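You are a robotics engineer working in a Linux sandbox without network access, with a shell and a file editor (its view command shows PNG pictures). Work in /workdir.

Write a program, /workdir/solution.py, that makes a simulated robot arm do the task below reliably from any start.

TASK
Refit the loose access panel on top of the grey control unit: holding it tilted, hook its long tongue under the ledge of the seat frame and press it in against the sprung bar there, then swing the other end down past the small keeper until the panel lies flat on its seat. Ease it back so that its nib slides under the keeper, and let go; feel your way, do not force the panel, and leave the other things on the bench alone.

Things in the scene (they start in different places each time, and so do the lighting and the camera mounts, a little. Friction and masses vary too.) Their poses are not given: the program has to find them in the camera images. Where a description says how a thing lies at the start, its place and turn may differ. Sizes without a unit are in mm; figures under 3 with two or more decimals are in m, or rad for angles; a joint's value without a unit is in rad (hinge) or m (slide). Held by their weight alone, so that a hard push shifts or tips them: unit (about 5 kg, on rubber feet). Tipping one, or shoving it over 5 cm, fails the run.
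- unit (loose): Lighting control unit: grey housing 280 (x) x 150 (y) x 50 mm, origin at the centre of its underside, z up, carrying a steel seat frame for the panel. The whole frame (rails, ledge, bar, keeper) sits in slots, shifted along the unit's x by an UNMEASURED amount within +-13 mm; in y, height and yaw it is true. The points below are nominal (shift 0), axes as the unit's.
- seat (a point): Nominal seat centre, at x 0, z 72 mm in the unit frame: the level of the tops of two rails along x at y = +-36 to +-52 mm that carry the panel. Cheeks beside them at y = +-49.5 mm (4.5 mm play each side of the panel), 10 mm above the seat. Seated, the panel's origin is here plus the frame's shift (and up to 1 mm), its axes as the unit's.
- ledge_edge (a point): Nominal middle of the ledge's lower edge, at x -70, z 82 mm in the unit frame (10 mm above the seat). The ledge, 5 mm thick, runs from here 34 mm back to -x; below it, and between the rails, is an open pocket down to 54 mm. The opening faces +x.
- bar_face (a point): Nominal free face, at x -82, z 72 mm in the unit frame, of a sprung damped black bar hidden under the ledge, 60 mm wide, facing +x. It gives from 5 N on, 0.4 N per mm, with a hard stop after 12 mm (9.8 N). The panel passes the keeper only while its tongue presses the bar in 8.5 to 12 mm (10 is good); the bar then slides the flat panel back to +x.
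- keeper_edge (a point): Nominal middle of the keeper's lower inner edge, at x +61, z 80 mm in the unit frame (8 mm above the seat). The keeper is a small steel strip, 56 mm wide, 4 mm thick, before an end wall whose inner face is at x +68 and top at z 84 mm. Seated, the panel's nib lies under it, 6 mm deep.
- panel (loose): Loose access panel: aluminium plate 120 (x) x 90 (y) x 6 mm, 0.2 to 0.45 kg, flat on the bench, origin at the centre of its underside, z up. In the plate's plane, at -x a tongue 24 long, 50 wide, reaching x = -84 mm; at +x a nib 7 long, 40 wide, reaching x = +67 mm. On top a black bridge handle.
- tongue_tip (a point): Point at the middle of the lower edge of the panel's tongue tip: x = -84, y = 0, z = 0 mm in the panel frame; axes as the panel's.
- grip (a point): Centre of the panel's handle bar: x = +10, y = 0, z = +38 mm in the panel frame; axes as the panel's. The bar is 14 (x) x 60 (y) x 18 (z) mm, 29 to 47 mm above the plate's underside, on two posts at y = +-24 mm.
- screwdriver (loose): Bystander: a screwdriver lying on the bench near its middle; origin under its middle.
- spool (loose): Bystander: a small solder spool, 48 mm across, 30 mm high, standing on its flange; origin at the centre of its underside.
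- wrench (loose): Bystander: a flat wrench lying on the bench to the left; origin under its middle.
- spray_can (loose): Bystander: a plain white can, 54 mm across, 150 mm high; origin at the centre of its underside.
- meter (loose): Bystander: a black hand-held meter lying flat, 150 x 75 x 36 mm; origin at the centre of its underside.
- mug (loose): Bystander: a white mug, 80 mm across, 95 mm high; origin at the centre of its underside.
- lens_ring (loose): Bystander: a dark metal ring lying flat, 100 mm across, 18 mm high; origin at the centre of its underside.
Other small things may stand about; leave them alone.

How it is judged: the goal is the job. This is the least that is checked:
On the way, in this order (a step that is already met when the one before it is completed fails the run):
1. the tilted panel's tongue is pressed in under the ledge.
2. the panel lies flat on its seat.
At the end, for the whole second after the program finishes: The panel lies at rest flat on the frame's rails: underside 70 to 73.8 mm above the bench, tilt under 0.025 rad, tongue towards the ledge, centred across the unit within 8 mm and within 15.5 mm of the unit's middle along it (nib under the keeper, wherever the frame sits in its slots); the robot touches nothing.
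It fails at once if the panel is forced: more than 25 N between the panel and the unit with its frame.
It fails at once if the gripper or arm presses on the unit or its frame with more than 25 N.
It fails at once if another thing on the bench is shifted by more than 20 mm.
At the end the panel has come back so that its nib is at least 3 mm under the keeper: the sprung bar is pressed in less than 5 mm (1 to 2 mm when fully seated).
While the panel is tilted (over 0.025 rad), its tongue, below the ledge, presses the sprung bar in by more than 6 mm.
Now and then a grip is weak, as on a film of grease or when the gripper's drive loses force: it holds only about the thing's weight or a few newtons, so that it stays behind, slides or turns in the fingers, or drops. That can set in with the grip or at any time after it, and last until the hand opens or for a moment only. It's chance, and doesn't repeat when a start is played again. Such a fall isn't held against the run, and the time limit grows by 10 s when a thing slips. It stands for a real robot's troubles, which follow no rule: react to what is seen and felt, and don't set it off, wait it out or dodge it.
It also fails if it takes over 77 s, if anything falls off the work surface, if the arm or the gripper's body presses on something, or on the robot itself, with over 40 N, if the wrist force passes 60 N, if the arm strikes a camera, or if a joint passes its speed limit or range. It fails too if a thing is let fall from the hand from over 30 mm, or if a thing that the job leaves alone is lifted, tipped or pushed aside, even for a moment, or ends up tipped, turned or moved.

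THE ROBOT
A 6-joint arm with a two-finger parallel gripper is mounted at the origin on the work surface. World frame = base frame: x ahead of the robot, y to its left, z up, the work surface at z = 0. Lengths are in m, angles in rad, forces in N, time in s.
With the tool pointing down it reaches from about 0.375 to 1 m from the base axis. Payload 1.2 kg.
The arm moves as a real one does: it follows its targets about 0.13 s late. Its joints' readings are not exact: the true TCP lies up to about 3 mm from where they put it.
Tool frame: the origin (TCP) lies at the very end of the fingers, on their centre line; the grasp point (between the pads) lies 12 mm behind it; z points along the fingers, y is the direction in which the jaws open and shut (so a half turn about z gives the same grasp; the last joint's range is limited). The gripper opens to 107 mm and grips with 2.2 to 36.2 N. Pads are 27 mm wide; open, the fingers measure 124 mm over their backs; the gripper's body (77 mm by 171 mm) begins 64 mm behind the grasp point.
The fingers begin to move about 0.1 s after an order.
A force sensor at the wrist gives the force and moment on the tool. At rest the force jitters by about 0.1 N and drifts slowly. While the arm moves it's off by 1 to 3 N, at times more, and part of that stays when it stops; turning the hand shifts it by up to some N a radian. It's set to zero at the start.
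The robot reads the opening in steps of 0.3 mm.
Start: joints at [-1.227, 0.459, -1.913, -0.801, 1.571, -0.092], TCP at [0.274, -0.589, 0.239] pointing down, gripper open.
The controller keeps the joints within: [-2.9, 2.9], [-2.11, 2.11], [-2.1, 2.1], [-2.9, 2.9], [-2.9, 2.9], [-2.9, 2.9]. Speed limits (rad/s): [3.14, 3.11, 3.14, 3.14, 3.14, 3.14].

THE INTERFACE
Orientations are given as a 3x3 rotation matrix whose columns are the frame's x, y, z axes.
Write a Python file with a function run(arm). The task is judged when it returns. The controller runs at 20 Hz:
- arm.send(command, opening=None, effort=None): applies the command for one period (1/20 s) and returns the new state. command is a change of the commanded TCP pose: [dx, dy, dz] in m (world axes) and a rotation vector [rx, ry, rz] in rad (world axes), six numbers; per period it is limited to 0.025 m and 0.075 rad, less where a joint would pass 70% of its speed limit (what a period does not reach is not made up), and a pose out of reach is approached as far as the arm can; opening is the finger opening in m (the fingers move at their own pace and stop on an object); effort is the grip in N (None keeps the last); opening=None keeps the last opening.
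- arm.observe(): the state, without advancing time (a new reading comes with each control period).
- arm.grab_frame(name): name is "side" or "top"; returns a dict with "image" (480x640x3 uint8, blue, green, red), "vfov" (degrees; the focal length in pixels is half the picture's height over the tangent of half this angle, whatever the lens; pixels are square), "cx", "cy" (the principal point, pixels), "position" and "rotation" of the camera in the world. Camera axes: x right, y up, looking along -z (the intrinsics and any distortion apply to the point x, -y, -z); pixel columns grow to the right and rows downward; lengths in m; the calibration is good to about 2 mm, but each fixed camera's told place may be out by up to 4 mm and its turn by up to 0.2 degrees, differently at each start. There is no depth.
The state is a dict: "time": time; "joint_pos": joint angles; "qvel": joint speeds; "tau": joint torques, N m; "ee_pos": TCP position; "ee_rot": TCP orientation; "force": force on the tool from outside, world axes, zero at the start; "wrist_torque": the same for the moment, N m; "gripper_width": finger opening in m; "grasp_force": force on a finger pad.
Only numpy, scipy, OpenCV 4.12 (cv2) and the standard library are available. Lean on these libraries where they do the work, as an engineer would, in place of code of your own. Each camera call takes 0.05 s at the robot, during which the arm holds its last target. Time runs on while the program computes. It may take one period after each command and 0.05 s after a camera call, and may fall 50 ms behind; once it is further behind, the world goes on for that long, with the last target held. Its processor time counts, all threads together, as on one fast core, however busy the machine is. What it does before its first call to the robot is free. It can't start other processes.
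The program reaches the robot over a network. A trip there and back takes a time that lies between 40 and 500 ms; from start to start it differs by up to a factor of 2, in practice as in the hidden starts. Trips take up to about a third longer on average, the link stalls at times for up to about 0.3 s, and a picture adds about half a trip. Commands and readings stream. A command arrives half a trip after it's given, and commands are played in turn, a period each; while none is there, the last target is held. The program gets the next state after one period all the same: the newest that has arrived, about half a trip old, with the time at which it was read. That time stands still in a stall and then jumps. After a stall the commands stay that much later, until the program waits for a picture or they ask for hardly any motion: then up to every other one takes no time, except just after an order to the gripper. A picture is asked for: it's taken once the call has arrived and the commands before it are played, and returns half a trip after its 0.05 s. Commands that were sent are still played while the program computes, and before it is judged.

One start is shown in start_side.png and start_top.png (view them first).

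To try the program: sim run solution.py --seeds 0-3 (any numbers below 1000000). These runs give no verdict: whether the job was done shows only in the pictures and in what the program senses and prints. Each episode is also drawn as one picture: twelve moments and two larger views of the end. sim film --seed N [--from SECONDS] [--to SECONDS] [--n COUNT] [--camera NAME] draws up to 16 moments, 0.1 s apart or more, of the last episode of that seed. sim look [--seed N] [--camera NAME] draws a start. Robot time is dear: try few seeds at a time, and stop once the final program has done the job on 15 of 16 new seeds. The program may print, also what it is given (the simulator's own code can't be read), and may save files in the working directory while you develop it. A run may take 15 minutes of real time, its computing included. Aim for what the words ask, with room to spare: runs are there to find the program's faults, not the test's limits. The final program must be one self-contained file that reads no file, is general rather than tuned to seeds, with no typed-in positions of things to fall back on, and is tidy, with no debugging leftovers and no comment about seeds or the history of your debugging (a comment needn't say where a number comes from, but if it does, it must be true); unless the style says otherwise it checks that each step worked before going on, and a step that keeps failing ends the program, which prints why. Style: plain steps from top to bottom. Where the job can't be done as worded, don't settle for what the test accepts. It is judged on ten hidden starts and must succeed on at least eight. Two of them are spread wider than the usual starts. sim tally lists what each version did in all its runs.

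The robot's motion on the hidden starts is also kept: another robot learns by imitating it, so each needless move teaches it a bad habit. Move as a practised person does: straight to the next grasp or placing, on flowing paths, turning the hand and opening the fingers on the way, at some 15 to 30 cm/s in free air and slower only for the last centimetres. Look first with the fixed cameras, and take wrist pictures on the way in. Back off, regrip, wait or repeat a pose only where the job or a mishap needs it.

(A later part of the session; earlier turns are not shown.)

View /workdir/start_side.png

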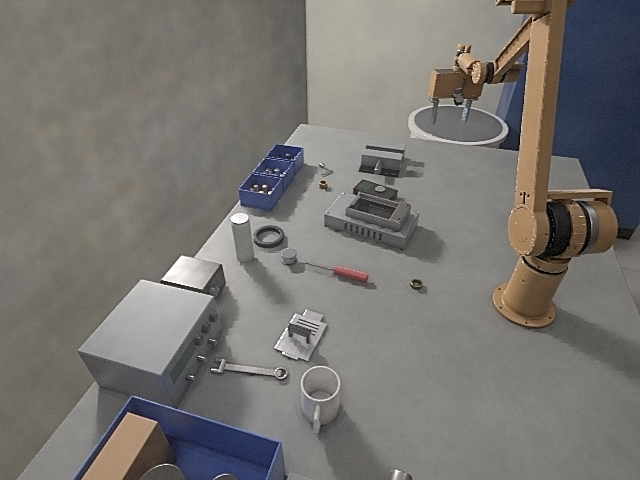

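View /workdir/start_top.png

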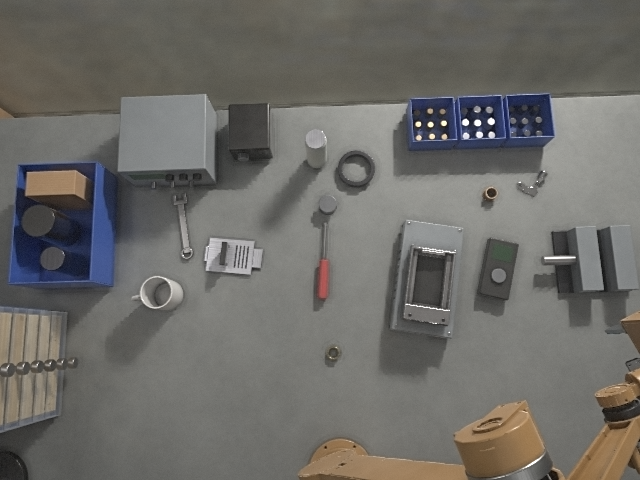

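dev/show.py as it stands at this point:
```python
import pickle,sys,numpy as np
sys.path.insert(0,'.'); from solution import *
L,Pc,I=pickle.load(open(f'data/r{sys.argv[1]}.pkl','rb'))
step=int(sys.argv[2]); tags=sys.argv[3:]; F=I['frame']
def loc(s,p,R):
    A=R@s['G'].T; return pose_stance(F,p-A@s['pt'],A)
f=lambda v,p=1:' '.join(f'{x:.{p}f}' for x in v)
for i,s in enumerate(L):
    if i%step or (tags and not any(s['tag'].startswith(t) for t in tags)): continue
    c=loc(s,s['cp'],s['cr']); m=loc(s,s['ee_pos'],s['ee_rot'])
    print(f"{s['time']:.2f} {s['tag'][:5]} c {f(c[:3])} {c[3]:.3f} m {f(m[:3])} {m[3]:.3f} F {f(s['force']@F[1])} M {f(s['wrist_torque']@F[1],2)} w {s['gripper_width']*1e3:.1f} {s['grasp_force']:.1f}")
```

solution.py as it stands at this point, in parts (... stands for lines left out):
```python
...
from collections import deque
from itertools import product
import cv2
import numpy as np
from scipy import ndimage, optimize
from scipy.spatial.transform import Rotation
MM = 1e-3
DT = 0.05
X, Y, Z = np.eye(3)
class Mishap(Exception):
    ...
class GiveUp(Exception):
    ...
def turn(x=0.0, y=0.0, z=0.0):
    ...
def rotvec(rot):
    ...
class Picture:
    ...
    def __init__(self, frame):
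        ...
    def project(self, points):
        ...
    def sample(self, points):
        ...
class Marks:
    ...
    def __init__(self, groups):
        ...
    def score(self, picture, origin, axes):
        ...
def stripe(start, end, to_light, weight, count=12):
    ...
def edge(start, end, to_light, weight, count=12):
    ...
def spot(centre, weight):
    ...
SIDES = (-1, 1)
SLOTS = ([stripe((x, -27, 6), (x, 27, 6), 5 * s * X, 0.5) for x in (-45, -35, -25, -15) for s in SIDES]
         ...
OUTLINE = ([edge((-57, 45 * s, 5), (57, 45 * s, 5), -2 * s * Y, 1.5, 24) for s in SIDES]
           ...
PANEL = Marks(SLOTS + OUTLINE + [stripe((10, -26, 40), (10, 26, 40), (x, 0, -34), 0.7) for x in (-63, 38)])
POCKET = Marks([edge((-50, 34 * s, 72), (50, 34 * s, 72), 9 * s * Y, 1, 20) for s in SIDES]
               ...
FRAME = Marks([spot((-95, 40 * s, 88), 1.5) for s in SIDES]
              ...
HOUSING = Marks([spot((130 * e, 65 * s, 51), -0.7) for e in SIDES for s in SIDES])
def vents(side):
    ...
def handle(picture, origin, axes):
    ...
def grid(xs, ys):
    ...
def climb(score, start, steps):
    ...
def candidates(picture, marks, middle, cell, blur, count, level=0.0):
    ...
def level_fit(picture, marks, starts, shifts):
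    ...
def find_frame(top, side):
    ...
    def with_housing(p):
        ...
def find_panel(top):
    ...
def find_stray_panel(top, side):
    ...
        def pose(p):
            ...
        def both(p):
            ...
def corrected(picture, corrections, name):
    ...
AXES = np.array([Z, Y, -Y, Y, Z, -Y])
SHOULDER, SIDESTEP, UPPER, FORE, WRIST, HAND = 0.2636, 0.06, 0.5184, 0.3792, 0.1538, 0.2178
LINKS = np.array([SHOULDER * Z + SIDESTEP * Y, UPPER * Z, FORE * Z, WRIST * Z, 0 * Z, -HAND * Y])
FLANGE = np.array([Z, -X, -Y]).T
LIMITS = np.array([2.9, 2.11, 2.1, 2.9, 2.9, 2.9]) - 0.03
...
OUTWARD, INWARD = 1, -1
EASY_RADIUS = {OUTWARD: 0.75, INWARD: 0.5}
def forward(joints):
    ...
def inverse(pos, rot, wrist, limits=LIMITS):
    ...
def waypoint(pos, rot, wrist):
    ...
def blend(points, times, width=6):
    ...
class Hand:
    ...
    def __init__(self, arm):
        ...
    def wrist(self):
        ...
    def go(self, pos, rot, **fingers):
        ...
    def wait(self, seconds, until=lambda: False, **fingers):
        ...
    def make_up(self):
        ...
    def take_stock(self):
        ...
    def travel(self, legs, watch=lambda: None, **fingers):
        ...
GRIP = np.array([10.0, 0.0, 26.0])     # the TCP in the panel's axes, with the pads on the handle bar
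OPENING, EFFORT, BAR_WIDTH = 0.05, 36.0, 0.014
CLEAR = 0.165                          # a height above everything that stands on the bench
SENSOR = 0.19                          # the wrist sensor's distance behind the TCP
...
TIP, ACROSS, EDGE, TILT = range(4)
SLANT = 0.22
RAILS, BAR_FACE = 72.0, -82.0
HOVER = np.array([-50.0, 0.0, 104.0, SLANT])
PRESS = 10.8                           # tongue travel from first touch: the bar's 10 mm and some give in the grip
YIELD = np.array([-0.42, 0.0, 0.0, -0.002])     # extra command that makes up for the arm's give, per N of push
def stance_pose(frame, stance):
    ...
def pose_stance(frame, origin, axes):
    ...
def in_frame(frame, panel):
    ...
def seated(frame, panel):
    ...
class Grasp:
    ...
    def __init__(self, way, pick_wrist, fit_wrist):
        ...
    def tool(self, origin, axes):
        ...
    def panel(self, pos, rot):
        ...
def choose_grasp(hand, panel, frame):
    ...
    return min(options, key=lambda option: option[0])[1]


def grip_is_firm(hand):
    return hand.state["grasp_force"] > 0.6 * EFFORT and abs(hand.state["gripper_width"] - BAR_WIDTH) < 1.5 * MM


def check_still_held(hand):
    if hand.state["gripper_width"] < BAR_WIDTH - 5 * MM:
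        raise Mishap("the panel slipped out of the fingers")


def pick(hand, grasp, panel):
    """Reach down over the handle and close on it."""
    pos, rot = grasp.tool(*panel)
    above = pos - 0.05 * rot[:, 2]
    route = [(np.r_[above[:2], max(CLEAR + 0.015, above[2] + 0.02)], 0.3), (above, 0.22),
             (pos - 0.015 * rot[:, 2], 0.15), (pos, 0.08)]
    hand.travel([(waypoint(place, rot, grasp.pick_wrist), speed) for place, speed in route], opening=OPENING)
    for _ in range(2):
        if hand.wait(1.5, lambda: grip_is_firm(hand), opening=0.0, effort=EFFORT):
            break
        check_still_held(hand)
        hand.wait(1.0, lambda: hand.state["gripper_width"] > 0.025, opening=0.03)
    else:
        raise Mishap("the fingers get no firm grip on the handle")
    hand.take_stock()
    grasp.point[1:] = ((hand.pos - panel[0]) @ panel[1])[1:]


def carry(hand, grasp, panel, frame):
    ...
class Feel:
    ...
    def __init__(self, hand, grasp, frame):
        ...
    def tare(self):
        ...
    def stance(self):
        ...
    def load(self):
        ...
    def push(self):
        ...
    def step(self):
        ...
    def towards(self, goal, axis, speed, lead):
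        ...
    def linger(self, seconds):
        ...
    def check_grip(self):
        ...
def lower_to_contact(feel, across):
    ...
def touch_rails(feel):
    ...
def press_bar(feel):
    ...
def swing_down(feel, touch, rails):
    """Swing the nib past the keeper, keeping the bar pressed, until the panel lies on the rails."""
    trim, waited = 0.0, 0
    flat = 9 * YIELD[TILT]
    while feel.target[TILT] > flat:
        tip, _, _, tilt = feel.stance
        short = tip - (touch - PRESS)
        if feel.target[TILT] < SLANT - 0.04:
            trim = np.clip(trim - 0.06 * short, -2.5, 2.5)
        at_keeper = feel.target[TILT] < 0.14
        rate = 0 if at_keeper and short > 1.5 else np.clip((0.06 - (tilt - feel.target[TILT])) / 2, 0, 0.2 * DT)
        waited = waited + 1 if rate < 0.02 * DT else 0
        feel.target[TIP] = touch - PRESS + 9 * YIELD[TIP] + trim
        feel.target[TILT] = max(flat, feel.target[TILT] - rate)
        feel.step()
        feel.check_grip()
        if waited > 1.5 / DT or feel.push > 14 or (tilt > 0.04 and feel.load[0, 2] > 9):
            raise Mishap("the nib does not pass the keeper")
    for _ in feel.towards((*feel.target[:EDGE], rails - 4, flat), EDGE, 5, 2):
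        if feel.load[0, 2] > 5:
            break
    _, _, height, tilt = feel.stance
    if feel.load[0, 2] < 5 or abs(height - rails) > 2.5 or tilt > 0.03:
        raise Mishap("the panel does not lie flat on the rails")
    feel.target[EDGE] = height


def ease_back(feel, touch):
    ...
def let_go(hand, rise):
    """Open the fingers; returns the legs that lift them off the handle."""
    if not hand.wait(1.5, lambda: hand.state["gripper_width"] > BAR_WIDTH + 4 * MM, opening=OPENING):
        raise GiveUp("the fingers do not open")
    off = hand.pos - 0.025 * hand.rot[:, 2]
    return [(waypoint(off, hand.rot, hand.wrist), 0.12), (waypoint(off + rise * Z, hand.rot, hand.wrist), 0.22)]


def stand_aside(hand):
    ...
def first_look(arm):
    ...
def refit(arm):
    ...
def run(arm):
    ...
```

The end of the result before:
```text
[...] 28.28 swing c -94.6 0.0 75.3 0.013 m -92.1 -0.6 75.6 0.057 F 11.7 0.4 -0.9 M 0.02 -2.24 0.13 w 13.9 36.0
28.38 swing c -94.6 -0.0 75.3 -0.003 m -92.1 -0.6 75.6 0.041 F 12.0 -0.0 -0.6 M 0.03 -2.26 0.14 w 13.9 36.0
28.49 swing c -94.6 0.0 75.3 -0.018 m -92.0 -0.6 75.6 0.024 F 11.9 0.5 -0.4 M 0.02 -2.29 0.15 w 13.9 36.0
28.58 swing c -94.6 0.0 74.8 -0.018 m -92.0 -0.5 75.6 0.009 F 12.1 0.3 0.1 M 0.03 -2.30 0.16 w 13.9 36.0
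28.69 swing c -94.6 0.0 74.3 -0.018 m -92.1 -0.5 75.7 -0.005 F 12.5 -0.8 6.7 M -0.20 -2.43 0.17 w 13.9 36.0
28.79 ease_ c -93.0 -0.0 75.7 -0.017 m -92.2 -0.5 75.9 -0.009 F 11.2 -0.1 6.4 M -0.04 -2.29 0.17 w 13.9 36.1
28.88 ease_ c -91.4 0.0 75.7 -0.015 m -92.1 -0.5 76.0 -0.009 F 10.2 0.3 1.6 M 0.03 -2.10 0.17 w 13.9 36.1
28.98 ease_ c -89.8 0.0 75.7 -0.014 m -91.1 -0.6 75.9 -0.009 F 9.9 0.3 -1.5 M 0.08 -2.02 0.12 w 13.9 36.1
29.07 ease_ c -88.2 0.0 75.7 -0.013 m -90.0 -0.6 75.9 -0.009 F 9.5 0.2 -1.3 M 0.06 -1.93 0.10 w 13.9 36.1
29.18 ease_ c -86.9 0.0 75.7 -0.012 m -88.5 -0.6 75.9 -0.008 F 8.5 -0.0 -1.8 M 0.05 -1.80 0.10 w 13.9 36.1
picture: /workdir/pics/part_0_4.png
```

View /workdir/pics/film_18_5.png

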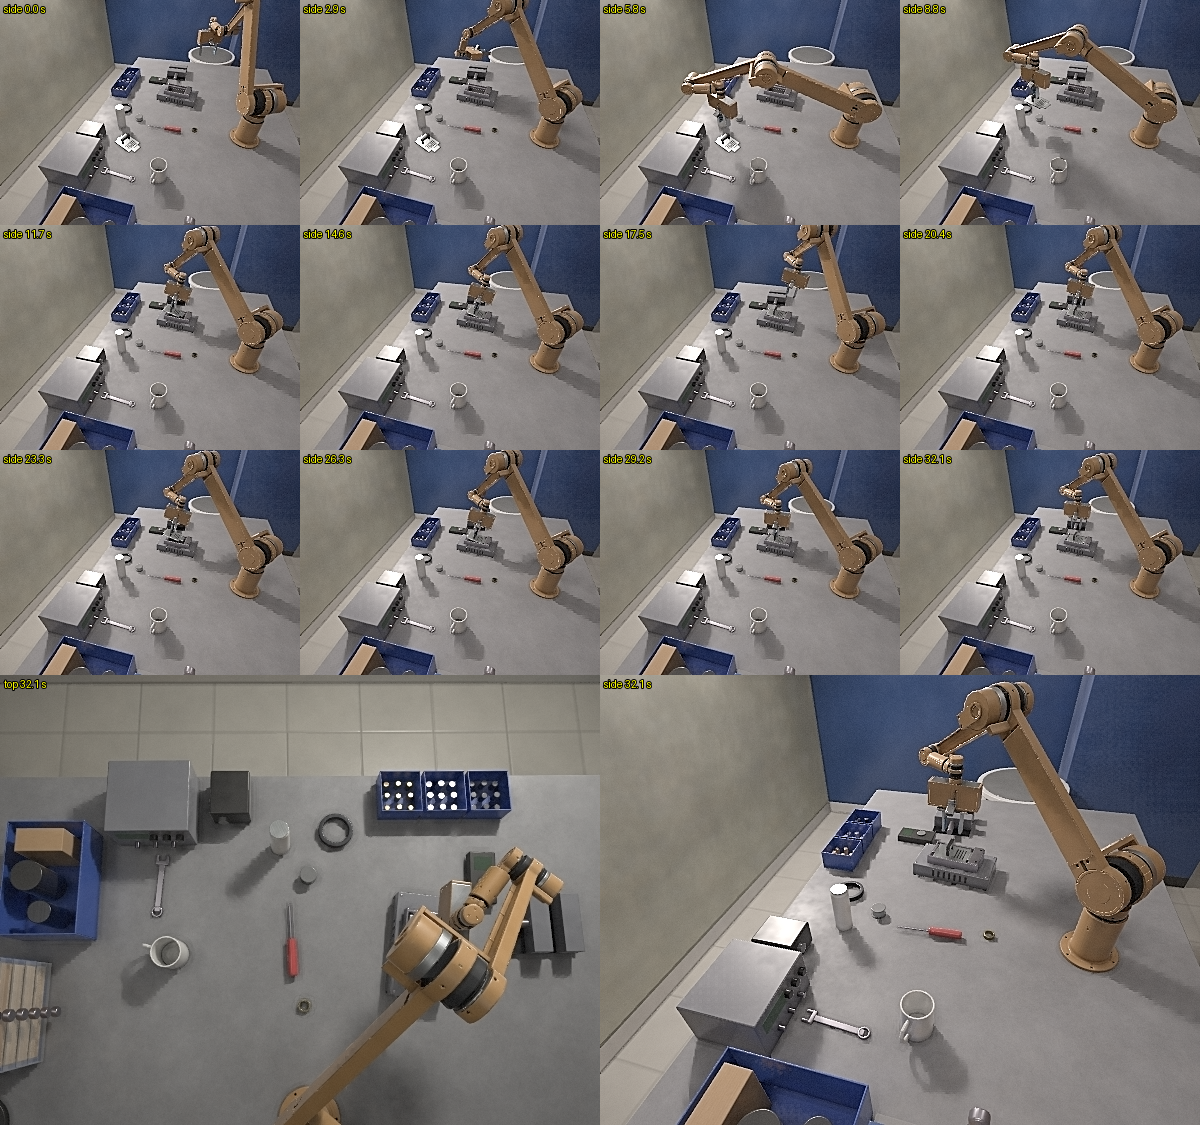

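```bash
cd /workdir; cat > dev/ed.py <<'E'
s=open('/workdir/solution.py').read()
def rep(a,b):
    global s
    assert s.count(a)==1,a; s=s.replace(a,b); open('/workdir/solution.py','w').write(s)
E
python3 - <<'E'
exec(open('/workdir/dev/ed.py').read())
rep('''    if not hand.wait(1.5, lambda: hand.state["gripper_width"] > BAR_WIDTH + 4 * MM, opening=OPENING):''','''    if not hand.wait(1.5, lambda: fingers_free(hand), opening=OPENING):''')
rep('''hand.wait(1.0, lambda: hand.state["gripper_width"] > 0.025, opening=0.03)''','''hand.wait(1.0, lambda: fingers_free(hand), opening=OPENING)''')
rep('''def check_still_held''','''def fingers_free(hand):
    return hand.state["gripper_width"] > BAR_WIDTH + 10 * MM and hand.state["grasp_force"] < 0.5


def check_still_held''')
rep('''        feel.target[TILT] = max(flat, feel.target[TILT] - rate)
''','''        feel.target[TILT] = max(flat, feel.target[TILT] - rate)
        feel.target[EDGE] = min(rails + 5, feel.target[EDGE] + np.clip(0.05 * (feel.load[0, 2] - 4), 0, 0.25))
''')
rep("abs(height - rails) > 2.5 or","not -2.5 < height - rails < 4.5 or")
E
mk(){ (cat solution.py dev/wrap.py dev/fault.py; echo "$2") > dev/$1.py; }
mk f1 "FAULT=('carry',36,2.2,999)"; mk f2 "FAULT=('carry',47,2.2,999)"
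sim run dev/f1.py --seeds 8-9; sim run dev/f2.py --seeds 10-11
```

```text
seed 8: ran (40.44 s, 1.3 s of it while the program computed)
  peaks (forces smoothed over 0.04 s; joint_speed as a share of its limit): {'wrist_N': 12.98, 'joint_speed': 0.44}
  printed:
    7.2 s: the panel slipped out of the fingers; looking again
    21.4 s: the grip has gone weak; looking again
    The panel is seated.
    U[0.485 0.194] P[ 0.546 -0.184] yaw 1.41 gap[-5. -3.] | w-1,-1 | pt[-0.2 27.1] | stray[ 0.545 -0.188  0.   ] [0.  0.  1.4] st[ -34.07 -386.66    0.      0.  ] | w-1,-1 | pt[ 0.1 25.9] | lower=66.5 | stray[0.503 0.194 0.078] [-0.03 -0.11  0.16] st[-66.98  -3.36  71.55   0.11] | w-1,-1 | pt[-0.1 26. ] | lower=72.1 | press=-81.6 | swing[-92.877   0.595  73.161  -0.007] push 10.8 | ease_[-84.767   0.579  73.168  -0.004] push 6.3
    log 546184
seed 9: ran (35.22 s, 1.07 s of it while the program computed)
  peaks (forces smoothed over 0.04 s; joint_speed as a share of its limit): {'wrist_N': 11.93, 'joint_speed': 0.32}
  printed:
    13.0 s: the grip has gone weak; looking again
    30.2 s: the nib does not slide under the keeper; looking again
    The panel is seated.
    U[ 0.542 -0.043] P[0.662 0.23 ] yaw 0.24 gap[-6. 10.] | w-1,-1 | pt[-0.1 27.2] | lower=67.7 | stray[ 0.564 -0.039  0.079] [ 0.05 -0.13  0.16] st[-61.5    0.91  71.1    0.13] | w-1,-1 | pt[-0.1 25.7] | lower=72.5 | press=-86.3 | swing[-97.427  -0.512  73.748  -0.007] push 10.5 | stray[ 0.543 -0.042  0.071] [0.03 0.01 0.17] st[-82.08   0.76  71.39  -0.01]
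    log 662230
seed 8 drawn, picture: /workdir/pics/film_21_8.png
seed 9 drawn, picture: /workdir/pics/film_21_9.png
2 run
seed 10: ran (32.37 s, 0.61 s of it while the program computed)
  peaks (forces smoothed over 0.04 s; joint_speed as a share of its limit): {'wrist_N': 12.2, 'joint_speed': 0.44}
  printed:
    12.8 s: the grip has gone weak; looking again
    The panel is seated.
    U[0.576 0.2  ] P[ 0.538 -0.214] yaw 0.77 gap[-4.  7.] | w-1,-1 | pt[ 0.3 27.2] | lower=67.2 | stray[0.594 0.196 0.082] [ 0.02 -0.15 -0.23] st[-65.77  -0.77  72.68   0.15] | w-1,-1 | pt[-0.1 26. ] | lower=73.6 | press=-82.3 | swing[-93.231   0.617  76.252  -0.001] push 11.0 | ease_[-85.727   0.808  76.618  -0.004] push 6.7
    log 538214
seed 11: ran (31.75 s, 0.5 s of it while the program computed)
  peaks (forces smoothed over 0.04 s; joint_speed as a share of its limit): {'wrist_N': 10.9, 'joint_speed': 0.36}
  printed:
    12.8 s: the grip has gone weak; looking again
    The panel is seated.
    U[0.536 0.225] P[ 0.6   -0.182] yaw -2.74 gap[ 6. -1.] | w-1,-1 | pt[-0.1 27. ] | lower=66.3 | stray[0.553 0.219 0.08 ] [ 0.   -0.13 -0.3 ] st[-66.59  -1.57  72.53   0.13] | w-1,-1 | pt[ 0.1 26. ] | lower=72.6 | press=-81.7 | swing[-92.633   0.218  74.266  -0.005] push 10.7 | ease_[-84.739   0.342  74.286  -0.004] push 6.6
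    log 600182
seed 10 drawn, picture: /workdir/pics/film_23_10.png
seed 11 drawn, picture: /workdir/pics/film_23_11.png
2 run
```

```bash
cd /workdir; python3 dev/show.py 662230 2 | awk '$1>26.5 && $1<30.8'; echo; python3 dev/show.py 538214 2 | awk '$1>17.3 && $1<19.3 || $1>22 && $1<29.5'
```

```text
26.60 swing c -100.9 -0.0 74.5 0.124 m -97.3 -0.6 74.6 0.175 F 8.3 -0.7 -4.4 M 0.13 -2.01 0.16 w 13.9 36.0
26.69 swing c -100.9 0.0 74.5 0.113 m -97.2 -0.7 74.6 0.161 F 8.3 -0.9 -3.9 M 0.11 -2.03 0.17 w 13.9 36.0
26.80 swing c -100.8 0.0 74.5 0.100 m -97.3 -0.6 74.1 0.147 F 8.3 -1.0 -3.1 M 0.04 -2.00 0.19 w 13.9 36.0
26.90 swing c -100.8 -0.0 74.5 0.088 m -97.3 -0.6 74.0 0.138 F 8.4 -0.6 -3.9 M 0.05 -2.03 0.18 w 13.9 36.0
26.98 swing c -100.8 0.0 74.5 0.079 m -97.3 -0.6 74.2 0.131 F 8.0 -0.6 -3.7 M 0.09 -2.07 0.19 w 13.9 36.0
27.08 swing c -100.8 -0.0 74.5 0.069 m -97.3 -0.7 74.3 0.119 F 8.6 -1.1 -4.0 M 0.09 -2.07 0.17 w 13.9 36.0
27.19 swing c -100.8 0.0 74.5 0.057 m -97.2 -0.6 74.0 0.105 F 8.4 -0.9 -4.6 M 0.04 -2.10 0.18 w 13.9 36.0
27.30 swing c -100.7 0.0 74.5 0.045 m -97.3 -0.6 73.8 0.094 F 8.6 -1.0 -3.8 M 0.05 -2.13 0.20 w 13.9 36.0
27.40 swing c -100.7 0.0 74.5 0.035 m -97.3 -0.6 74.1 0.085 F 9.0 -1.1 -3.4 M 0.05 -2.07 0.18 w 13.9 36.0
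27.49 swing c -100.7 0.0 74.5 0.025 m -97.3 -0.6 74.2 0.074 F 8.8 -0.8 -3.3 M 0.04 -2.08 0.18 w 13.9 36.0
27.59 swing c -100.7 -0.0 74.5 0.014 m -97.3 -0.6 74.1 0.063 F 8.6 -1.0 -3.9 M 0.05 -2.11 0.18 w 13.9 36.0
27.69 swing c -100.6 -0.0 74.5 0.002 m -97.3 -0.6 73.9 0.051 F 9.0 -0.8 -4.1 M 0.04 -2.13 0.17 w 13.9 36.0
27.80 swing c -100.6 0.0 74.5 -0.009 m -97.3 -0.6 73.9 0.040 F 8.6 -1.0 -4.1 M 0.04 -2.14 0.18 w 13.9 36.0
27.90 swing c -100.6 0.0 74.5 -0.018 m -97.3 -0.6 74.0 0.030 F 8.3 -0.9 -4.4 M 0.05 -2.16 0.18 w 13.9 36.0
27.99 swing c -100.6 0.0 74.0 -0.018 m -97.3 -0.6 73.9 0.019 F 8.3 -1.4 -4.0 M 0.05 -2.19 0.19 w 13.9 36.0
28.10 swing c -100.6 0.0 73.5 -0.018 m -97.3 -0.5 73.9 0.007 F 8.3 -1.4 -4.1 M 0.05 -2.19 0.20 w 13.9 36.0
28.19 swing c -100.6 0.0 73.0 -0.018 m -97.3 -0.5 73.8 -0.002 F 9.2 -1.2 -2.3 M 0.04 -2.19 0.20 w 13.9 36.0
28.30 swing c -100.6 0.0 72.5 -0.018 m -97.4 -0.5 73.8 -0.006 F 8.9 -1.3 -0.1 M 0.08 -2.16 0.22 w 13.9 36.0
28.40 swing c -100.6 0.0 72.0 -0.018 m -97.4 -0.5 73.8 -0.007 F 8.9 -1.5 0.6 M 0.10 -2.18 0.23 w 13.9 36.0
28.49 swing c -100.6 0.0 71.8 -0.018 m -97.4 -0.5 73.7 -0.007 F 8.9 -1.8 2.8 M 0.11 -2.18 0.23 w 13.9 36.0
28.60 ease_ c -99.0 -0.0 73.7 -0.017 m -97.4 -0.5 73.7 -0.007 F 9.2 -1.8 5.2 M 0.11 -2.19 0.22 w 13.9 36.0
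28.69 ease_ c -97.4 -0.0 73.7 -0.016 m -97.4 -0.5 73.7 -0.007 F 9.0 -2.0 7.3 M 0.11 -2.18 0.22 w 13.9 36.0
28.80 ease_ c -95.8 0.0 73.7 -0.014 m -97.2 -0.5 73.8 -0.007 F 7.3 -0.9 0.4 M 0.19 -1.90 0.22 w 13.9 36.0
28.89 ease_ c -94.3 -0.0 73.7 -0.013 m -96.1 -0.5 73.8 -0.006 F 6.8 -1.2 -1.9 M 0.14 -1.81 0.18 w 13.9 36.0
29.00 ease_ c -93.0 0.0 73.7 -0.012 m -94.7 -0.6 73.8 -0.006 F 6.5 -1.2 -2.0 M 0.13 -1.69 0.18 w 13.9 36.0
29.10 ease_ c -91.8 -0.0 73.7 -0.011 m -94.0 -0.5 74.0 -0.008 F 3.0 -1.4 -2.3 M 0.04 -1.02 0.14 w 13.9 36.0
29.20 ease_ c -91.2 0.0 73.7 -0.011 m -93.8 -0.5 74.2 -0.011 F 1.1 -1.4 -1.5 M 0.02 -0.65 0.12 w 13.9 36.0
29.29 ease_ c -90.8 -0.0 73.7 -0.011 m -93.5 -0.4 74.4 -0.013 F -1.9 -2.2 -0.0 M -0.01 -0.17 0.10 w 13.9 36.0
29.38 ease_ c -89.9 -0.0 73.7 -0.010 m -91.5 -0.2 73.9 -0.010 F 3.4 -2.1 0.6 M 0.35 -0.84 0.18 w 13.9 36.0
29.50 ease_ c -89.9 0.0 73.7 -0.010 m -90.7 -0.0 73.8 -0.010 F 3.2 -2.4 1.2 M 0.29 -0.90 0.18 w 13.9 36.0
29.60 ease_ c -89.9 0.0 73.7 -0.010 m -90.4 0.0 73.8 -0.010 F 3.0 -3.0 1.4 M 0.27 -0.82 0.21 w 13.9 36.0
29.69 ease_ c -89.9 0.0 73.7 -0.010 m -90.0 0.1 73.8 -0.010 F 3.1 -2.3 1.9 M 0.29 -0.87 0.19 w 13.9 36.0
29.80 ease_ c -89.9 0.0 73.7 -0.010 m -89.8 0.1 73.7 -0.010 F 2.9 -2.3 2.4 M 0.28 -0.88 0.21 w 13.9 36.0
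29.89 ease_ c -89.9 0.0 73.7 -0.010 m -89.8 0.1 73.7 -0.010 F 2.9 -2.0 2.2 M 0.28 -0.90 0.20 w 13.9 36.0
30.00 ease_ c -89.9 0.0 73.7 -0.010 m -89.8 0.1 73.7 -0.010 F 3.1 -2.2 2.9 M 0.30 -0.93 0.19 w 13.9 36.0
30.10 ease_ c -89.9 0.0 73.7 -0.010 m -89.8 0.1 73.7 -0.010 F 3.3 -2.3 2.6 M 0.29 -0.99 0.18 w 13.9 36.0
30.19 ease_ c -89.9 0.0 73.7 -0.010 m -89.8 0.1 73.7 -0.010 F 3.2 -2.1 3.4 M 0.31 -0.99 0.19 w 13.9 36.0
30.30 let_g c -89.9 0.0 73.7 -0.010 m -89.8 0.1 73.7 -0.010 F 3.4 -2.3 3.8 M 0.31 -1.00 0.18 w 13.9 36.0
30.40 let_g c -89.9 0.0 73.7 -0.010 m -89.8 0.1 73.7 -0.010 F 3.3 -2.2 3.5 M 0.33 -1.00 0.18 w 13.9 36.0
30.50 let_g c -89.9 0.0 73.7 -0.010 m -90.3 -0.3 73.4 -0.012 F -0.7 -1.0 -0.3 M 0.01 0.00 -0.01 w 21.0 0.0
30.60 let_g c -89.9 -0.0 73.9 -0.010 m -90.9 -0.2 73.2 -0.014 F -0.6 -1.4 -0.2 M -0.00 -0.00 -0.01 w 40.1 0.0
30.69 let_g c -89.9 -0.0 75.4 -0.010 m -90.9 -0.2 73.2 -0.014 F -0.8 -1.2 -0.2 M 0.00 -0.01 -0.01 w 48.5 0.0
30.79 let_g c -89.8 -0.0 79.7 -0.010 m -91.0 -0.1 73.3 -0.014 F -0.5 -0.9 0.1 M 0.00 -0.01 -0.00 w 49.8 0.0

17.38 pick c 23.4 -477.0 148.4 0.216 m 18.1 -506.7 148.4 0.220 F 3.0 -3.6 1.1 M 0.15 0.19 0.10 w 50.0 0.0
17.49 pick c 26.9 -451.4 148.1 0.213 m 20.2 -496.3 148.1 0.218 F 3.5 -3.6 0.0 M 0.14 0.18 0.09 w 50.0 0.0
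17.59 pick c 29.6 -422.4 147.8 0.209 m 23.2 -478.0 147.9 0.216 F 2.8 -3.7 0.1 M 0.15 0.18 0.10 w 50.0 0.0
17.69 pick c 31.1 -392.7 147.5 0.205 m 26.5 -454.7 147.6 0.213 F 1.7 -3.4 0.1 M 0.14 0.19 0.09 w 50.0 0.0
17.78 pick c 31.3 -362.8 147.2 0.201 m 29.1 -429.1 147.3 0.210 F 3.0 -2.2 0.6 M 0.16 0.18 0.10 w 50.0 0.0
17.89 pick c 30.2 -332.9 146.9 0.198 m 31.0 -397.0 147.0 0.206 F 4.4 -3.4 -0.1 M 0.16 0.18 0.10 w 50.0 0.0
17.99 pick c 27.8 -303.0 146.6 0.194 m 31.3 -367.0 146.6 0.202 F 4.9 -2.7 0.8 M 0.14 0.18 0.10 w 50.0 0.0
18.08 pick c 24.1 -273.1 146.3 0.190 m 30.5 -339.5 146.4 0.199 F 3.9 -2.8 0.2 M 0.14 0.20 0.10 w 50.0 0.0
18.19 pick c 19.2 -243.4 146.0 0.187 m 28.2 -307.1 146.0 0.194 F 4.0 -2.9 0.4 M 0.17 0.20 0.11 w 50.0 0.0
18.27 pick c 13.0 -213.8 145.7 0.183 m 25.6 -283.7 145.8 0.192 F 3.5 -3.3 0.4 M 0.11 0.19 0.09 w 50.0 0.0
18.38 pick c 5.6 -184.5 145.4 0.179 m 20.9 -252.3 145.5 0.188 F 3.6 -2.0 0.5 M 0.12 0.21 0.11 w 50.0 0.0
18.49 pick c -3.0 -155.6 145.1 0.175 m 14.5 -220.4 145.2 0.184 F 3.9 -3.6 0.4 M 0.11 0.20 0.10 w 50.0 0.0
18.59 pick c -12.9 -127.1 144.8 0.172 m 7.4 -191.0 144.9 0.180 F 4.2 -2.1 -0.7 M 0.10 0.20 0.09 w 50.0 0.0
18.68 pick c -23.9 -99.0 144.5 0.168 m -0.3 -164.4 144.6 0.177 F 4.7 -2.0 -1.4 M 0.11 0.21 0.09 w 50.0 0.0
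18.79 pick c -36.0 -71.5 144.3 0.164 m -10.6 -133.3 144.3 0.173 F 3.7 -1.9 -1.0 M 0.09 0.21 0.09 w 50.0 0.0
18.89 pick c -48.7 -45.7 143.0 0.161 m -21.3 -105.2 144.0 0.169 F 4.3 -1.7 0.5 M 0.08 0.20 0.08 w 50.0 0.0
18.98 pick c -60.0 -24.4 138.9 0.158 m -31.2 -82.1 143.8 0.166 F 4.7 -1.8 -0.3 M 0.07 0.21 0.09 w 50.0 0.0
19.09 pick c -67.5 -10.2 130.1 0.156 m -45.7 -51.4 142.7 0.162 F 4.5 -1.0 0.6 M 0.08 0.22 0.09 w 50.0 0.0
19.18 pick c -70.3 -3.5 117.2 0.155 m -56.3 -30.6 140.1 0.159 F 3.7 -1.3 -0.3 M 0.09 0.22 0.08 w 50.0 0.0
19.28 pick c -69.9 -1.3 103.1 0.155 m -65.0 -13.8 133.1 0.158 F 3.8 -0.7 1.3 M 0.08 0.24 0.09 w 50.0 0.0
22.09 lower c -53.5 0.0 90.0 0.220 m -52.1 0.1 95.3 0.220 F 4.7 -1.8 -3.0 M 0.05 0.40 0.08 w 13.9 35.6
22.19 lower c -54.0 -0.0 88.4 0.220 m -52.8 0.1 92.4 0.220 F 5.1 -1.7 -3.4 M 0.06 0.40 0.08 w 13.9 35.6
22.28 lower c -54.5 0.0 86.8 0.220 m -53.4 0.1 90.3 0.220 F 5.2 -1.5 -3.3 M 0.06 0.40 0.08 w 13.9 35.6
22.39 lower c -54.9 -0.0 85.2 0.220 m -53.9 0.1 88.5 0.220 F 4.8 -1.5 -3.2 M 0.05 0.40 0.09 w 13.9 35.6
22.48 lower c -55.1 0.0 84.5 0.220 m -54.3 0.1 87.0 0.220 F 5.2 -1.7 -3.4 M 0.06 0.40 0.08 w 13.9 35.6
22.58 lower c -55.4 -0.0 83.6 0.220 m -54.7 0.1 85.5 0.220 F 5.0 -1.9 -3.7 M 0.05 0.41 0.08 w 13.9 35.6
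22.69 lower c -55.7 -0.0 82.7 0.220 m -55.1 0.1 84.4 0.220 F 5.0 -1.9 -3.7 M 0.06 0.40 0.08 w 13.9 35.6
22.79 lower c -56.0 0.0 81.8 0.220 m -55.3 0.1 83.6 0.220 F 5.0 -1.6 -3.3 M 0.06 0.40 0.07 w 13.9 35.6
22.89 lower c -56.3 -0.0 80.9 0.220 m -55.6 0.1 82.7 0.220 F 4.8 -1.5 -3.2 M 0.05 0.39 0.08 w 13.9 35.6
22.99 lower c -56.6 0.0 80.0 0.220 m -55.9 0.1 81.8 0.220 F 4.9 -1.5 -3.0 M 0.05 0.39 0.08 w 13.9 35.6
23.08 lower c -56.9 0.0 79.1 0.220 m -56.2 0.1 80.9 0.220 F 4.9 -1.7 -3.0 M 0.05 0.40 0.08 w 13.9 35.6
23.18 lower c -57.1 -0.0 78.2 0.220 m -56.5 0.1 80.0 0.220 F 4.8 -1.5 -3.1 M 0.04 0.40 0.08 w 13.9 35.6
23.29 lower c -57.4 -0.0 77.3 0.220 m -56.8 0.1 79.0 0.220 F 5.0 -1.9 -3.1 M 0.07 0.40 0.07 w 13.9 35.6
23.38 lower c -57.7 0.0 76.4 0.220 m -57.1 0.1 78.2 0.220 F 4.6 -1.6 -3.1 M 0.05 0.40 0.08 w 13.9 35.6
23.49 lower c -58.0 0.0 75.5 0.220 m -57.4 0.1 77.2 0.220 F 4.8 -1.8 -3.3 M 0.06 0.40 0.08 w 13.9 35.6
23.58 lower c -58.3 0.0 74.6 0.220 m -57.6 0.1 76.4 0.220 F 4.9 -1.6 -3.3 M 0.05 0.40 0.08 w 13.9 35.6
23.68 lower c -58.6 0.0 73.7 0.220 m -57.9 0.1 75.5 0.220 F 5.1 -1.2 -3.2 M 0.04 0.41 0.09 w 13.9 35.6
23.79 lower c -58.9 -0.0 72.8 0.220 m -58.2 0.1 74.5 0.220 F 5.1 -1.5 -3.5 M 0.05 0.40 0.08 w 13.9 35.6
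23.89 lower c -59.2 -0.0 71.9 0.220 m -58.5 0.1 73.9 0.220 F 5.4 -1.8 -0.9 M 0.13 0.35 0.07 w 13.9 35.7
23.98 press c -60.3 0.0 75.6 0.220 m -58.6 0.1 73.5 0.220 F 5.6 -1.8 0.8 M 0.15 0.31 0.06 w 13.9 35.8
24.09 press c -62.3 0.0 75.6 0.220 m -58.8 0.2 72.8 0.221 F 6.3 -2.0 3.5 M 0.25 0.24 0.04 w 13.9 36.0
24.19 press c -64.3 -0.0 75.6 0.220 m -59.8 0.1 73.2 0.220 F 6.0 -1.4 1.1 M 0.30 0.26 0.04 w 13.9 35.8
24.28 press c -66.1 0.0 75.6 0.220 m -61.9 -0.0 74.0 0.219 F 6.0 -2.0 -1.5 M 0.11 0.36 0.07 w 13.9 35.6
24.38 press c -68.1 -0.0 75.6 0.220 m -63.9 -0.0 74.2 0.219 F 5.2 -1.9 -2.3 M 0.09 0.39 0.07 w 13.9 35.6
24.48 press c -70.1 -0.0 75.6 0.220 m -65.8 0.1 74.4 0.219 F 5.1 -1.5 -3.2 M 0.06 0.39 0.08 w 13.9 35.6
24.59 press c -72.1 -0.0 75.6 0.220 m -67.9 0.1 74.7 0.219 F 5.0 -1.7 -3.2 M 0.06 0.40 0.08 w 13.9 35.6
24.69 press c -74.1 -0.0 75.6 0.220 m -69.8 0.1 74.9 0.220 F 5.1 -1.5 -2.9 M 0.05 0.40 0.08 w 13.9 35.6
24.78 press c -76.1 0.0 75.6 0.220 m -71.5 0.1 75.1 0.220 F 4.9 -1.6 -3.2 M 0.05 0.39 0.08 w 13.9 35.6
24.88 press c -78.0 -0.0 75.6 0.220 m -73.5 0.1 75.2 0.220 F 4.9 -1.6 -3.1 M 0.06 0.40 0.08 w 13.9 35.6
24.98 press c -80.0 0.0 75.6 0.220 m -75.5 0.1 75.2 0.220 F 5.0 -1.6 -3.2 M 0.05 0.40 0.08 w 13.9 35.6
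25.09 press c -81.9 -0.0 75.6 0.220 m -77.5 0.1 75.3 0.220 F 5.0 -1.6 -3.2 M 0.06 0.41 0.08 w 13.9 35.6
25.19 press c -83.9 -0.0 75.6 0.220 m -79.5 0.1 75.3 0.220 F 4.8 -1.8 -3.9 M 0.05 0.40 0.07 w 13.9 35.6
25.29 press c -85.9 0.0 75.6 0.220 m -81.5 0.1 75.3 0.220 F 5.0 -1.5 -3.4 M 0.06 0.41 0.09 w 13.9 35.6
25.39 press c -87.7 -0.0 75.6 0.220 m -82.3 0.1 75.2 0.223 F 8.0 -2.1 -3.1 M -0.02 -0.38 0.13 w 13.9 35.6
25.49 press c -89.2 0.0 75.6 0.220 m -83.4 0.1 75.4 0.225 F 11.0 -1.8 -1.5 M 0.02 -1.01 0.19 w 13.9 35.8
25.58 press c -90.4 -0.0 75.6 0.220 m -84.8 0.0 75.6 0.226 F 11.7 -1.7 -1.9 M 0.04 -1.11 0.19 w 13.9 35.9
25.69 press c -91.8 0.0 75.6 0.220 m -86.2 0.0 75.6 0.227 F 11.8 -1.8 -1.7 M 0.03 -1.23 0.20 w 13.9 35.9
25.79 press c -93.1 0.0 75.6 0.220 m -87.3 0.0 75.6 0.227 F 12.5 -2.0 -1.3 M 0.04 -1.31 0.20 w 13.9 35.9
25.88 press c -94.3 -0.0 75.6 0.220 m -88.3 0.0 75.6 0.228 F 12.7 -1.8 -1.4 M 0.04 -1.40 0.22 w 13.9 35.9
25.98 press c -95.4 -0.0 75.6 0.220 m -89.5 0.0 75.6 0.228 F 13.0 -1.6 -1.2 M 0.02 -1.49 0.22 w 13.9 35.9
26.09 press c -96.4 -0.0 75.6 0.220 m -90.6 0.0 75.7 0.229 F 13.5 -1.7 -0.9 M 0.04 -1.61 0.23 w 13.9 35.9
26.19 swing c -96.9 -0.0 75.6 0.210 m -91.6 -0.0 75.8 0.229 F 14.4 -2.1 -0.1 M 0.05 -1.66 0.23 w 13.9 35.9
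26.27 swing c -96.9 -0.0 75.6 0.190 m -92.2 0.0 75.8 0.229 F 14.2 -2.1 -0.3 M 0.04 -1.72 0.22 w 13.9 35.9
26.27 swing c -96.9 0.0 75.6 0.175 m -92.2 0.0 75.8 0.229 F 14.2 -2.1 -0.3 M 0.04 -1.72 0.22 w 13.9 35.9
26.49 swing c -97.0 -0.0 75.6 0.165 m -93.2 0.2 76.2 0.215 F 14.7 -3.0 0.3 M -0.08 -1.86 0.24 w 13.9 36.0
26.59 swing c -96.9 -0.0 75.6 0.156 m -93.4 0.3 76.5 0.206 F 13.8 -3.0 -2.6 M -0.12 -1.77 0.26 w 13.9 36.1
26.68 swing c -96.9 -0.0 75.6 0.146 m -93.3 0.3 76.3 0.194 F 14.8 -2.7 -0.7 M -0.02 -1.89 0.23 w 13.9 36.1
26.79 swing c -96.9 -0.0 75.6 0.134 m -93.4 0.4 76.3 0.182 F 14.6 -2.2 -0.7 M 0.06 -1.88 0.22 w 13.9 36.0
26.89 swing c -96.8 0.0 75.6 0.122 m -93.3 0.4 76.2 0.172 F 14.7 -2.6 -0.4 M 0.09 -1.91 0.21 w 13.9 36.0
26.98 swing c -96.8 -0.0 75.6 0.113 m -93.3 0.4 76.3 0.164 F 14.1 -2.3 -0.7 M 0.10 -1.92 0.22 w 13.9 36.0
27.07 swing c -96.8 -0.0 75.6 0.103 m -93.3 0.5 76.3 0.154 F 14.3 -2.3 -0.8 M 0.12 -1.94 0.20 w 13.9 36.0
27.18 swing c -96.8 0.0 75.6 0.092 m -93.3 0.5 76.3 0.141 F 14.6 -1.8 -0.2 M 0.15 -1.96 0.20 w 13.9 36.0
27.29 swing c -96.7 -0.0 75.6 0.080 m -93.2 0.5 76.2 0.129 F 14.6 -1.5 0.3 M 0.20 -1.98 0.19 w 13.9 36.0
27.39 swing c -96.7 -0.0 75.6 0.070 m -93.2 0.5 76.3 0.119 F 14.5 -1.9 -0.6 M 0.21 -1.98 0.19 w 13.9 36.0
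27.49 swing c -96.7 0.0 75.6 0.060 m -93.2 0.6 76.3 0.109 F 14.7 -1.5 -0.1 M 0.22 -1.99 0.20 w 13.9 36.0
27.58 swing c -96.7 -0.0 75.6 0.049 m -93.2 0.6 76.3 0.099 F 14.6 -1.9 -0.2 M 0.24 -2.01 0.19 w 13.9 36.0
27.69 swing c -96.7 0.0 75.6 0.038 m -93.2 0.6 76.2 0.086 F 14.9 -2.0 0.5 M 0.28 -2.03 0.19 w 13.9 36.0
27.79 swing c -96.6 -0.0 75.6 0.027 m -93.2 0.6 76.3 0.076 F 14.7 -1.5 0.4 M 0.30 -2.03 0.18 w 13.9 36.0
27.89 swing c -96.6 0.0 75.6 0.016 m -93.2 0.6 76.3 0.066 F 14.6 -1.8 -0.2 M 0.30 -2.05 0.17 w 13.9 36.0
27.93 swing c -96.6 -0.0 75.6 0.006 m -93.3 0.6 76.3 0.062 F 15.2 -1.3 -0.3 M 0.31 -2.04 0.18 w 13.9 36.0
27.93 swing c -96.6 -0.0 75.6 0.003 m -93.3 0.6 76.3 0.062 F 15.2 -1.3 -0.3 M 0.31 -2.04 0.18 w 13.9 36.0
28.19 swing c -96.6 0.0 75.6 0.002 m -93.3 0.6 76.3 0.033 F 14.6 -1.7 0.8 M 0.35 -2.06 0.17 w 13.9 36.0
28.29 swing c -96.6 0.0 75.6 -0.018 m -93.3 0.6 76.2 0.025 F 15.2 -1.3 1.4 M 0.40 -2.04 0.17 w 13.9 36.0
28.38 swing c -96.6 0.0 75.1 -0.018 m -93.3 0.6 76.2 0.019 F 15.0 -1.1 0.4 M 0.39 -2.07 0.17 w 13.9 36.0
28.48 swing c -96.6 0.0 74.6 -0.018 m -93.3 0.6 76.2 0.015 F 15.2 -1.2 1.1 M 0.40 -2.07 0.17 w 13.9 36.0
28.58 swing c -96.6 0.0 74.4 -0.018 m -93.3 0.7 76.6 0.010 F 14.3 -1.0 -1.5 M 0.27 -2.09 0.18 w 13.9 36.0
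28.68 swing c -96.6 0.0 74.4 -0.018 m -93.2 0.6 76.3 -0.001 F 15.7 -1.5 2.2 M 0.40 -2.13 0.19 w 13.9 36.0
28.78 ease_ c -95.0 -0.0 76.3 -0.017 m -93.4 0.5 76.5 -0.006 F 14.1 -1.5 5.7 M 0.46 -2.04 0.20 w 13.9 36.0
28.89 ease_ c -93.4 0.0 76.3 -0.016 m -93.4 0.5 76.5 -0.007 F 13.9 -1.6 6.1 M 0.40 -2.05 0.20 w 13.9 36.0
28.98 ease_ c -91.8 0.0 76.3 -0.014 m -93.3 0.7 76.6 -0.007 F 12.5 -1.6 0.5 M 0.38 -1.77 0.24 w 13.9 36.0
29.09 ease_ c -90.4 0.0 76.3 -0.013 m -92.3 0.8 76.7 -0.006 F 12.3 -1.9 -1.9 M 0.26 -1.68 0.26 w 13.9 36.0
29.15 ease_ c -89.3 -0.0 76.3 -0.013 m -91.6 0.8 76.7 -0.007 F 11.8 -1.6 -1.3 M 0.27 -1.62 0.23 w 13.9 36.0
29.29 ease_ c -88.8 0.0 76.3 -0.012 m -89.7 0.8 76.7 -0.006 F 11.0 -1.3 -1.5 M 0.26 -1.48 0.22 w 13.9 36.0
29.39 ease_ c -87.2 0.0 76.3 -0.011 m -88.6 0.8 76.7 -0.005 F 10.9 -1.5 -1.8 M 0.25 -1.38 0.22 w 13.9 36.0
29.49 ease_ c -85.9 0.0 76.3 -0.010 m -87.7 0.8 76.6 -0.005 F 11.0 -1.5 -1.5 M 0.25 -1.35 0.21 w 13.9 36.0
```

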